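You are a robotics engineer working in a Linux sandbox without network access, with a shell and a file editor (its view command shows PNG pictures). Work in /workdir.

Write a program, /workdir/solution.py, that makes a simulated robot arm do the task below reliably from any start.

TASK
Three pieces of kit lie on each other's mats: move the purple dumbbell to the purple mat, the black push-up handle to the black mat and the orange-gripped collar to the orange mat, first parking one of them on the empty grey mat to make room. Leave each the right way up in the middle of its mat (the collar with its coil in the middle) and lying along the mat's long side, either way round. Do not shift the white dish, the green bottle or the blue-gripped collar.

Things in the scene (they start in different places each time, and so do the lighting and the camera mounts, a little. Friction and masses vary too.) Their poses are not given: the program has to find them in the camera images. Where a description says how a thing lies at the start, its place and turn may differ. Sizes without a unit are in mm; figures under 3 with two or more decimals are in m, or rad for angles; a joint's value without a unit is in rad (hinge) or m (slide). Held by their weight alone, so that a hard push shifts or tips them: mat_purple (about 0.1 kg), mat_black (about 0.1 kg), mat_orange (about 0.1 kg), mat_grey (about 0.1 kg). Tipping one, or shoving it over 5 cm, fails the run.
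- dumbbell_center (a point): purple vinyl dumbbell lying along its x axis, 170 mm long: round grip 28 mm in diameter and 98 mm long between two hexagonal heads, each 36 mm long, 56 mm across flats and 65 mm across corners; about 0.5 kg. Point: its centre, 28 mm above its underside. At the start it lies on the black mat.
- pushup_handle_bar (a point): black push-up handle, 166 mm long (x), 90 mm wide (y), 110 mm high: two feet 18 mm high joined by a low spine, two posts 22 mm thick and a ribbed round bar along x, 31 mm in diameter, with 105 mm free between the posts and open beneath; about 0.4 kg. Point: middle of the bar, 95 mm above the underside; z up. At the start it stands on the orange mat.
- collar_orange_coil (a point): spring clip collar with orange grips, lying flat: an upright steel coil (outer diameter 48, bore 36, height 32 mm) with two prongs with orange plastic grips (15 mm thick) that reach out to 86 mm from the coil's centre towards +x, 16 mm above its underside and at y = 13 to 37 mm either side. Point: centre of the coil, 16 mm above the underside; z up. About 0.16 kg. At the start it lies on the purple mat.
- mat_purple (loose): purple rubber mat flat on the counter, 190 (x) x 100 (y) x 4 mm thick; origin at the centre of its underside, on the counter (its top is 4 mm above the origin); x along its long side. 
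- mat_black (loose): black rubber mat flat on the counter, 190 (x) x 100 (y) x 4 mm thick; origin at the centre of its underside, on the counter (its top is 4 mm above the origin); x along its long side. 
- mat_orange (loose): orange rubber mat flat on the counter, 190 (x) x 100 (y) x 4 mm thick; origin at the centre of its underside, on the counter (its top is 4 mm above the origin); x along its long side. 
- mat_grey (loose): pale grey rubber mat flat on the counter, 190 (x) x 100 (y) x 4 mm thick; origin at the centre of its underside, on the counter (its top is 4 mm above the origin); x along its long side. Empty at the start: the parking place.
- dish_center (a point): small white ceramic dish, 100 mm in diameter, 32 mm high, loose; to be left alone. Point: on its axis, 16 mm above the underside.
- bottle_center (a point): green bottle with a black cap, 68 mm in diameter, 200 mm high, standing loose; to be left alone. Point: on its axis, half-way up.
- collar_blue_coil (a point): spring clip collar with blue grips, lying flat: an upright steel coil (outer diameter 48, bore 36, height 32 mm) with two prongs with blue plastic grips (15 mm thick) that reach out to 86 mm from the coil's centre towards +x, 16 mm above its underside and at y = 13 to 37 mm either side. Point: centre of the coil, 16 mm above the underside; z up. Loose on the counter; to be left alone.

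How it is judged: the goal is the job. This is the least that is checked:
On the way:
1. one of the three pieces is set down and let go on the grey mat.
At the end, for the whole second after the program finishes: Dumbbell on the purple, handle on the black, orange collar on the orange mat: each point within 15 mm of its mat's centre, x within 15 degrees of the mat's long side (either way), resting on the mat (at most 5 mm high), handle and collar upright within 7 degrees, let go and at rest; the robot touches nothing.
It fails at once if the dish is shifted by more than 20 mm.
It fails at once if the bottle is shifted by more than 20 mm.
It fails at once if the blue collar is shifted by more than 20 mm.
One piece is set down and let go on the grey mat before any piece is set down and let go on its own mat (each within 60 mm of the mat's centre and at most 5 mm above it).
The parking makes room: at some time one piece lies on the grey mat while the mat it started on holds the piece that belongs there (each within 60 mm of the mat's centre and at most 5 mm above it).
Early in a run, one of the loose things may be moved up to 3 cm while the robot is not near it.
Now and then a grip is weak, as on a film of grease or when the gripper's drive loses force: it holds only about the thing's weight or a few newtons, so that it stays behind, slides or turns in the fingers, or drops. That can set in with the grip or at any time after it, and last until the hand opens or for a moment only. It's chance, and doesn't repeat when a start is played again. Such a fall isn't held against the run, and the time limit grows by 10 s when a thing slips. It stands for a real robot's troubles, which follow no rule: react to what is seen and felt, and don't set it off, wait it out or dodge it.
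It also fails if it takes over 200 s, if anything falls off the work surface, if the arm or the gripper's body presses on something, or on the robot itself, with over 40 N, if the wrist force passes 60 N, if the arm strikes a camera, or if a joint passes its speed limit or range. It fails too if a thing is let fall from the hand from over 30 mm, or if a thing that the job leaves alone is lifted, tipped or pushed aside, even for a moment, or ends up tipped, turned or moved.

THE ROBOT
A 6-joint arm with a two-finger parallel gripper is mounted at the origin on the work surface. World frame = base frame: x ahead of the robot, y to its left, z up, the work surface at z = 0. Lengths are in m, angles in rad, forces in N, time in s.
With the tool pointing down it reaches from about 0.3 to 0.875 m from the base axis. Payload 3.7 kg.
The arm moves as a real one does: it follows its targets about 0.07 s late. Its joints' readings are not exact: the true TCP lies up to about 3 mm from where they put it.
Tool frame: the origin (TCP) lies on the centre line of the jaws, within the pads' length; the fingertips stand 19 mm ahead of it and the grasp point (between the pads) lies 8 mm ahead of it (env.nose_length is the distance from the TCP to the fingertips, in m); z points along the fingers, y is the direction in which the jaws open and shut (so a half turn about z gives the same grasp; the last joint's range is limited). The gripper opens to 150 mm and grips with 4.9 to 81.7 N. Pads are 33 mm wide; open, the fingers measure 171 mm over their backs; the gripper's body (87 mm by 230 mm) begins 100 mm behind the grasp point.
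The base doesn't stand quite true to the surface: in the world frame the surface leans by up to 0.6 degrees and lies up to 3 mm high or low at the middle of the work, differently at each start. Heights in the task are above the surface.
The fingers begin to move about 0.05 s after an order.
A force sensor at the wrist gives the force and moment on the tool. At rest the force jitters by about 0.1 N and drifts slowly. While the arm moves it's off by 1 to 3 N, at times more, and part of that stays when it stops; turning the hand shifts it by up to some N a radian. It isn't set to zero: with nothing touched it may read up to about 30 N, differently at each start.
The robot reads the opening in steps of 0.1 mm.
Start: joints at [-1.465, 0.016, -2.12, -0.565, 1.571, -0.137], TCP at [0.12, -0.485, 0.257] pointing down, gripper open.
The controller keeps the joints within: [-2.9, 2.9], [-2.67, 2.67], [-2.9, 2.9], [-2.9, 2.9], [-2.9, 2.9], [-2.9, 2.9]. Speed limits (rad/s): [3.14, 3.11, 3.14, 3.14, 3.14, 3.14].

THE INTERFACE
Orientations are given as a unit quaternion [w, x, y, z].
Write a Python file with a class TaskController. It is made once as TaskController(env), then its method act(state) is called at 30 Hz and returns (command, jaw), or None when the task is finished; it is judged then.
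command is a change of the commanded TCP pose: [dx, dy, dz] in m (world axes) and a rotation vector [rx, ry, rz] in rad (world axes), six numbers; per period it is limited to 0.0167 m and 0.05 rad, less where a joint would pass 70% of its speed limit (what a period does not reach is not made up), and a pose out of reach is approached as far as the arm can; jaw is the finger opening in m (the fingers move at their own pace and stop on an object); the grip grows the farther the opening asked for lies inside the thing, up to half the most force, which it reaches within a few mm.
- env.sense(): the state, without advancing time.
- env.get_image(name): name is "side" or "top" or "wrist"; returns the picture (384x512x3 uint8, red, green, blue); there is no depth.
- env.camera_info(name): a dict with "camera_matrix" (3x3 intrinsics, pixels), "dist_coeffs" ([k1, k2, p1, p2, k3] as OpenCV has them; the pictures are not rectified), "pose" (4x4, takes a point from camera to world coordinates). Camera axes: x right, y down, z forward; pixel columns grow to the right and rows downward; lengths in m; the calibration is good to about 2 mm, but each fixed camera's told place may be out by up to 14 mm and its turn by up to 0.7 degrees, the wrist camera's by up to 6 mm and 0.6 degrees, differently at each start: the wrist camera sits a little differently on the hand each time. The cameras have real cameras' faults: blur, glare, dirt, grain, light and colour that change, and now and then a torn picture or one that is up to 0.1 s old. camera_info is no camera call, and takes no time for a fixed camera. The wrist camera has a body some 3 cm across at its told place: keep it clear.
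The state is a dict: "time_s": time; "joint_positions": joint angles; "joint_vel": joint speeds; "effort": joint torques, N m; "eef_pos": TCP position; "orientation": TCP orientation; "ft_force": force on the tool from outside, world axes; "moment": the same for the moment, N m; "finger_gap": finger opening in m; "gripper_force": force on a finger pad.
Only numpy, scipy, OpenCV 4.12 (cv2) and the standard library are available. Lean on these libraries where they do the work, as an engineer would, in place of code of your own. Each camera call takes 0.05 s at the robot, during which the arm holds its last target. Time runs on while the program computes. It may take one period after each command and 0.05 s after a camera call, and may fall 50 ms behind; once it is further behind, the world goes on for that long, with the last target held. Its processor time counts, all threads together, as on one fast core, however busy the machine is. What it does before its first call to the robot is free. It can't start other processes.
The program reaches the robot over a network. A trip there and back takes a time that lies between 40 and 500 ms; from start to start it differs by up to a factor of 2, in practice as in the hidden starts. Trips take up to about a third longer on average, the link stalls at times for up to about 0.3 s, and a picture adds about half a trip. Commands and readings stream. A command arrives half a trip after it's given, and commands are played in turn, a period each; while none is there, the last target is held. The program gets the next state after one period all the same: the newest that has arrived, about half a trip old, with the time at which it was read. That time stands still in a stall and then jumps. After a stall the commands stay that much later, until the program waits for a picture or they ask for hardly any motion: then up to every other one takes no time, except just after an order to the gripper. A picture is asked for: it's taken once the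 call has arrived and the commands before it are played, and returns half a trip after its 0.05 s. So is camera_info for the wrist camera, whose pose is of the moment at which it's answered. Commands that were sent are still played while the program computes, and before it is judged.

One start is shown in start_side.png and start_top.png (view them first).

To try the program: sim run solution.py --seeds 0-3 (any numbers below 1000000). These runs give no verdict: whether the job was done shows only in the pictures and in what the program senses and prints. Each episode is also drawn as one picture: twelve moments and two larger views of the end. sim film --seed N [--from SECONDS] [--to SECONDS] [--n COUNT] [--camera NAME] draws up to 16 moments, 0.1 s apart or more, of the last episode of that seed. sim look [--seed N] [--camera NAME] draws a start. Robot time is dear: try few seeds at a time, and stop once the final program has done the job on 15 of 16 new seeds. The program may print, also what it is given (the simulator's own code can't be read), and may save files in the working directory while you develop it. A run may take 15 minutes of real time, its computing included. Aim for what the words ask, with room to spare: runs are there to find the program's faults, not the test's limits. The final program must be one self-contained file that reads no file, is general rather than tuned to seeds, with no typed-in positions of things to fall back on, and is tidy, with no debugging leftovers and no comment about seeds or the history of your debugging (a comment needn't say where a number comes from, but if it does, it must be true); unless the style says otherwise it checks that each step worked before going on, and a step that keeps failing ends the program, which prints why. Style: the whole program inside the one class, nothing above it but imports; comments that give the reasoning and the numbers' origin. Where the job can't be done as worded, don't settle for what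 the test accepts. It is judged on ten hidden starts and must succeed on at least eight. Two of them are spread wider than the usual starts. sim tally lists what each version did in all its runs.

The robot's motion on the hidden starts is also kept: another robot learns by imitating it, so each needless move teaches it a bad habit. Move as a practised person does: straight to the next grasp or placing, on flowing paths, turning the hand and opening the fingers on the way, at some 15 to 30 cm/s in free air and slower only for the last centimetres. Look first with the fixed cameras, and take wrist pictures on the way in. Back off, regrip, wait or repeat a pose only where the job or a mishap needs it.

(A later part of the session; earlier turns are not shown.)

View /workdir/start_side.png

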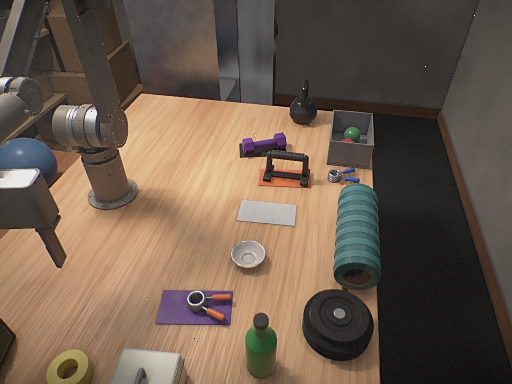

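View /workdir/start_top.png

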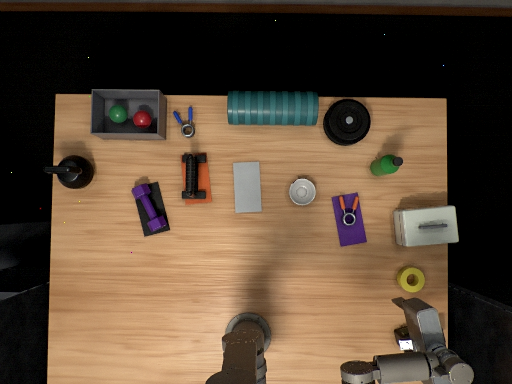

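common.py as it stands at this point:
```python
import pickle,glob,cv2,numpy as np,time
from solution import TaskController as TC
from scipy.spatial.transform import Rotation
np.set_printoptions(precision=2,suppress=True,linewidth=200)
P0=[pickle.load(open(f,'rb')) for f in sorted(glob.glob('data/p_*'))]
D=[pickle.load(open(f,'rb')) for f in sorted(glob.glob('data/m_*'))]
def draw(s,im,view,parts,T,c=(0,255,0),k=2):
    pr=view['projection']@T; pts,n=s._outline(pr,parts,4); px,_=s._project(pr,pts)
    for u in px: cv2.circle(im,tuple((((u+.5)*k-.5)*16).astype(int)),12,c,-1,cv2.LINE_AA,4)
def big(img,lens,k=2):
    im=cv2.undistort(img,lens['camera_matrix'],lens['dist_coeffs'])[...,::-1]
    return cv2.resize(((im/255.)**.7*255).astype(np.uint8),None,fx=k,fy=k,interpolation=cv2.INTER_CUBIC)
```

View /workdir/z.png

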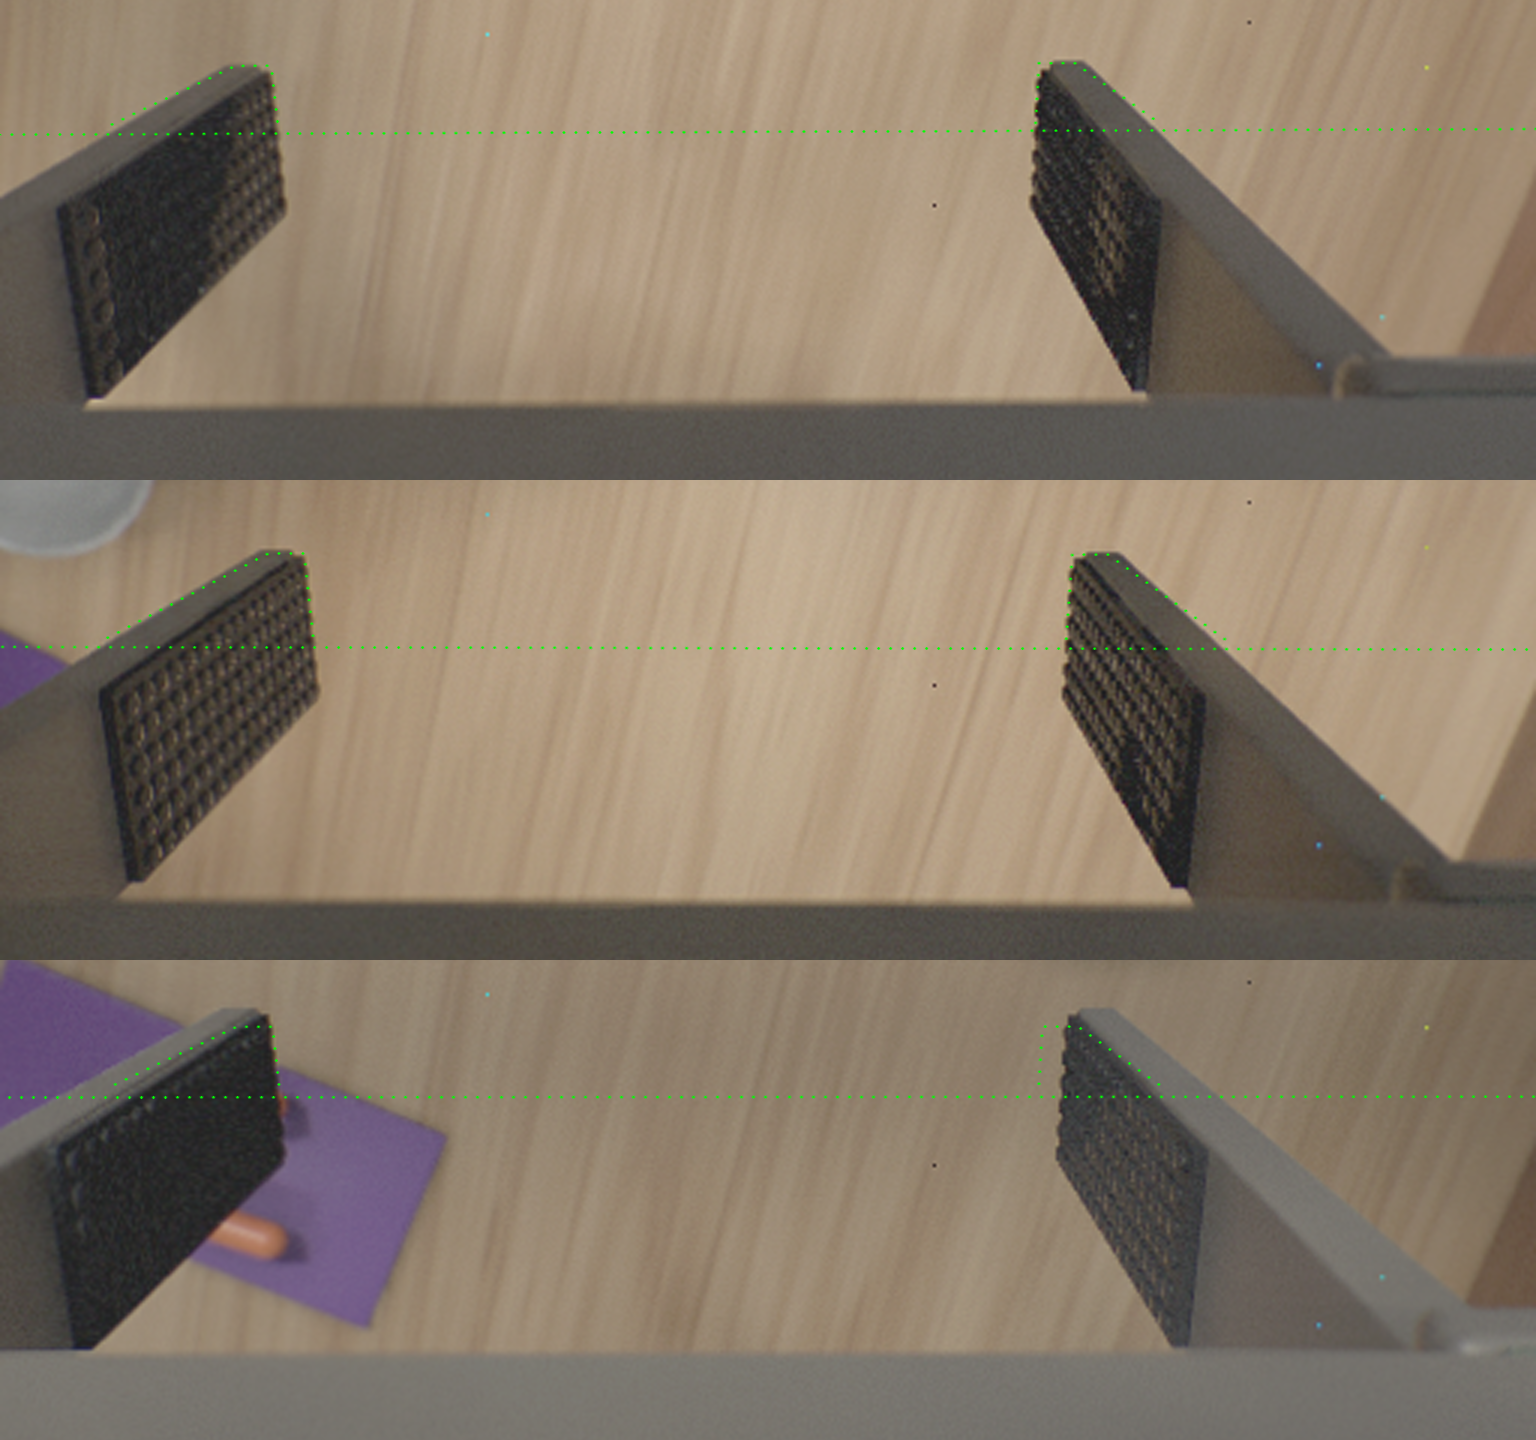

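```bash
cd /workdir; for s in $(seq 22 37); do p=$(sim look --seed $s --camera wrist | awk '{print $2}'); mv $p looks/wrist_$s.png; done
cat > t_ba.py <<'E'
from common import *
from scipy.optimize import least_squares
s=TC(None); s.state=P0[0]['st']; lens=P0[0]['wrist_info']; mount=np.linalg.inv(s._measured_hand())@lens['pose']; print(mount*1000)
K=lens['camera_matrix']; Mi=np.linalg.inv(mount)
ims=[(cv2.imread(f'looks/wrist_{i}.png')[...,::-1].copy(),150,i-10) for i in range(10,38)]+[(p['wrist'][0],150,28+i) for i,p in enumerate(P0)]
for j,d in enumerate(D):
    for p in d['pics']:
        if p[0]=='start' and j==0: continue
        if p[0].startswith('hover') or p[0]=='start': ims.append((p[2],p[4]['finger_gap']*1e3,[21,5][j]))
N=30
names='inset front0 back0 back1 t0 t1 front1 bx bz tipz'.split(); g0=np.array([0,16.5,-16.5,-16.5,7,18,17,12,92,-19.])
sg=np.array([.5,1,1,2,3,6,2,10,10,.3])
def lines(g,gap):
    ins,f0,b0,b1,t0,t1,f1,bx,bz,tz=g; p=gap/2+ins; L=[]
    for k in(-1,1):
        L+=[((f0,k*p,tz),(b0,k*p,tz),.1,.9),((b0,k*p,tz),(b1,k*p,92),.03,.3),((f0,k*(p+t0),tz),(f1,k*(p+t1),92),.05,.7),((f0,k*p,tz),(f0,k*(p+t0),tz),.3,.8)]
    L.append(((bx,-p*.45,bz),(bx,p*.45,bz),0,1)); return L
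def pr(T,X): return s._project(K@(T@Mi)[:3],np.array(X)/1000)[0]
views=[s._view(im,lens,np.eye(4)) for im,_,_ in ims]
s._hand_shape=lambda gap:[(np.vstack([s._box((-16.5,16.5),(k*gap*500,k*(gap*500+7)),(-19,)),s._box((-16.5,17),(k*gap*500,k*(gap*500+18)),(92,))]),'black') for k in(-1,1)]+[(s._box((-20,12),(-115,115),(92,100)),'black')]
X=np.zeros((N,6))
for (im,gap,i),v in list(zip(ims,views))[:N]:
    T,seen=s._fit(v,[(s._moved(Mi,p),c) for p,c in s._hand_shape(.15)],np.eye(4),[.007,.007,.006,0,0,0],[.004]*3+[.006]*3)
    X[i]=np.r_[T[:3,3],Rotation.from_matrix(T[:3,:3]).as_rotvec()]; print(i,'%.2f'%seen,end='; ')
g=g0.copy()
for it in range(3):
    obs=[]
    for (im,gap,i),v in zip(ims,views):
        o=[]
        for a,b,u0,u1 in lines(g,gap):
            a,b=np.array(a),np.array(b); e=pr(s._nudge(X[i]),[a+u0*(b-a),a+u1*(b-a)]); n=max(2,int(np.linalg.norm(e[1]-e[0])/5))
            px=np.linspace(*e,n); t=(e[1]-e[0])/np.linalg.norm(e[1]-e[0]); nn=np.tile([t[1],-t[0]],(n,1))
            off,stg=s._edges(v['light'],px,nn,4); ok=np.isfinite(off)&(stg>.4); o.append((px+nn*off[:,None])[ok])
        obs.append(o)
    def res(x):
        g=x[:10]; X=x[10:].reshape(N,6)/1000; r=[(g-g0)/sg,(X/[.0025,.0025,.0025,.004,.004,.004]).ravel()]; Ts=s._nudge(X)
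        for (im,gap,i),o in zip(ims,obs):
            E=pr(Ts[i],[q for l in lines(g,gap) for q in l[:2]]).reshape(-1,2,2)
            for e,p in zip(E,o):
                t=(e[1]-e[0])/np.linalg.norm(e[1]-e[0]); d=(p-e[0])@[t[1],-t[0]]/.6; r.append(np.sign(d)*np.sqrt(np.log1p(d*d)))
        return np.concatenate(r)
    r=least_squares(res,np.r_[g,X.ravel()*1000],max_nfev=12); g=r.x[:10]; X=r.x[10:].reshape(N,6)/1000
    print('\n',dict(zip(names,g.round(2).tolist())),np.sqrt(np.mean(r.fun**2)),X.mean(0)*1000,X.std(0)*1000)
print(X*1000)
E
time python3 t_ba.py
```

```text
[[   -0.58  -972.45  -233.12    75.76]
 [-1000.       0.62    -0.13   -18.32]
 [    0.27   233.12  -972.45   188.4 ]
 [    0.       0.       0.    1000.  ]]
0 0.70; 1 0.72; 2 0.69; 3 0.69; 4 0.71; 5 0.65; 6 0.74; 7 0.72; 8 0.70; 9 0.70; 10 0.73; 11 0.69; 12 0.73; 13 0.71; 14 0.60; 15 0.65; 16 0.71; 17 0.67; 18 0.58; 19 0.76; 20 0.72; 21 0.67; 22 0.67; 23 0.64; 24 0.67; 25 0.73; 26 0.72; 27 0.73; 28 0.65; 29 0.64; 
 {'inset': 0.5, 'front0': 15.33, 'back0': -15.91, 'back1': -16.35, 't0': 8.99, 't1': 12.66, 'front1': 14.94, 'bx': 23.34, 'bz': 107.43, 'tipz': -18.49} 0.6246120782674862 [-0.98  0.47 -1.15 -0.11 -0.95 -0.19] [2.15 2.66 2.7  3.59 2.31 4.13]

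 {'inset': 0.55, 'front0': 15.3, 'back0': -15.93, 'back1': -16.29, 't0': 9.17, 't1': 11.77, 'front1': 15.1, 'bx': 24.68, 'bz': 109.43, 'tipz': -18.46} 0.4538435343328298 [-1.09  0.48 -1.2  -0.09 -0.46 -0.24] [2.21 2.62 2.69 3.74 2.84 4.39]

 {'inset': 0.53, 'front0': 15.31, 'back0': -15.92, 'back1': -16.28, 't0': 9.17, 't1': 11.84, 'front1': 15.06, 'bx': 24.84, 'bz': 109.64, 'tipz': -18.45} 0.45475538708724117 [-1.07  0.49 -1.23 -0.1  -0.57 -0.19] [2.2  2.61 2.73 3.73 2.71 4.4 ]
[[-4.16  1.88  2.41 -0.82 -3.61 -5.19]
 [ 0.66  3.24  2.17 -2.07  4.41  2.65]
 [ 2.36  0.6  -0.13  2.95 -4.02  0.11]
 [ 1.95  0.88 -3.98  3.98  3.79  2.26]
 [ 0.83  2.21 -1.76  0.43 -2.17 -2.19]
 [-5.42 -1.71 -4.67 -9.07 -4.57 -0.87]
 [-1.71  2.79 -3.42 -4.4   2.06  3.98]
 [-1.62 -3.08 -5.78 -1.15  1.87  6.5 ]
 [ 0.13  3.72 -4.42 -0.7   0.48  3.7 ]
 [-3.47  1.57 -1.11  4.87 -1.31  6.06]
 [-0.31 -1.16 -3.31 -6.79 -2.08 -3.22]
 [-0.57 -1.93 -3.06  0.02  2.78  0.59]
 [-0.06  1.41  1.03  2.68  1.06 -4.54]
 [-0.23  1.2  -5.36 -6.06  2.3   3.41]
 [-4.86 -5.4  -0.57  0.93 -3.19 -4.43]
 [-4.01  2.49 -1.37  2.85 -4.29 -5.7 ]
 [-1.76  3.58 -1.67 -4.47 -2.33  3.31]
 [-1.48  0.44  5.44  0.98  1.82  0.37]
 [-3.12 -2.86 -0.03  5.86  0.8   1.14]
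 [-0.24  3.37 -3.33  0.07 -0.84 -8.33]
 [-0.53  2.64  1.54  4.73 -2.95 -4.23]
 [ 3.37 -3.49 -2.47 -1.3   4.26  7.39]
 [-1.3  -0.67 -4.04 -1.59 -1.95  4.99]
 [-0.39 -5.88 -1.89  1.3  -1.92  5.12]
 [-2.89  3.17 -0.89  0.06  1.66  0.77]
 [ 0.53  1.63  3.52 -2.12 -2.67 -7.12]
 [ 1.4  -1.09  0.93  5.71 -0.34 -2.93]
 [-2.18  0.81  2.67  5.29  1.27  1.93]
 [-4.32  1.59 -1.35 -2.83 -2.93 -4.16]
 [ 1.36  2.69 -2.12 -2.23 -4.46 -6.93]]

real	0m30.241s
user	0m55.993s
sys	0m0.353s
```

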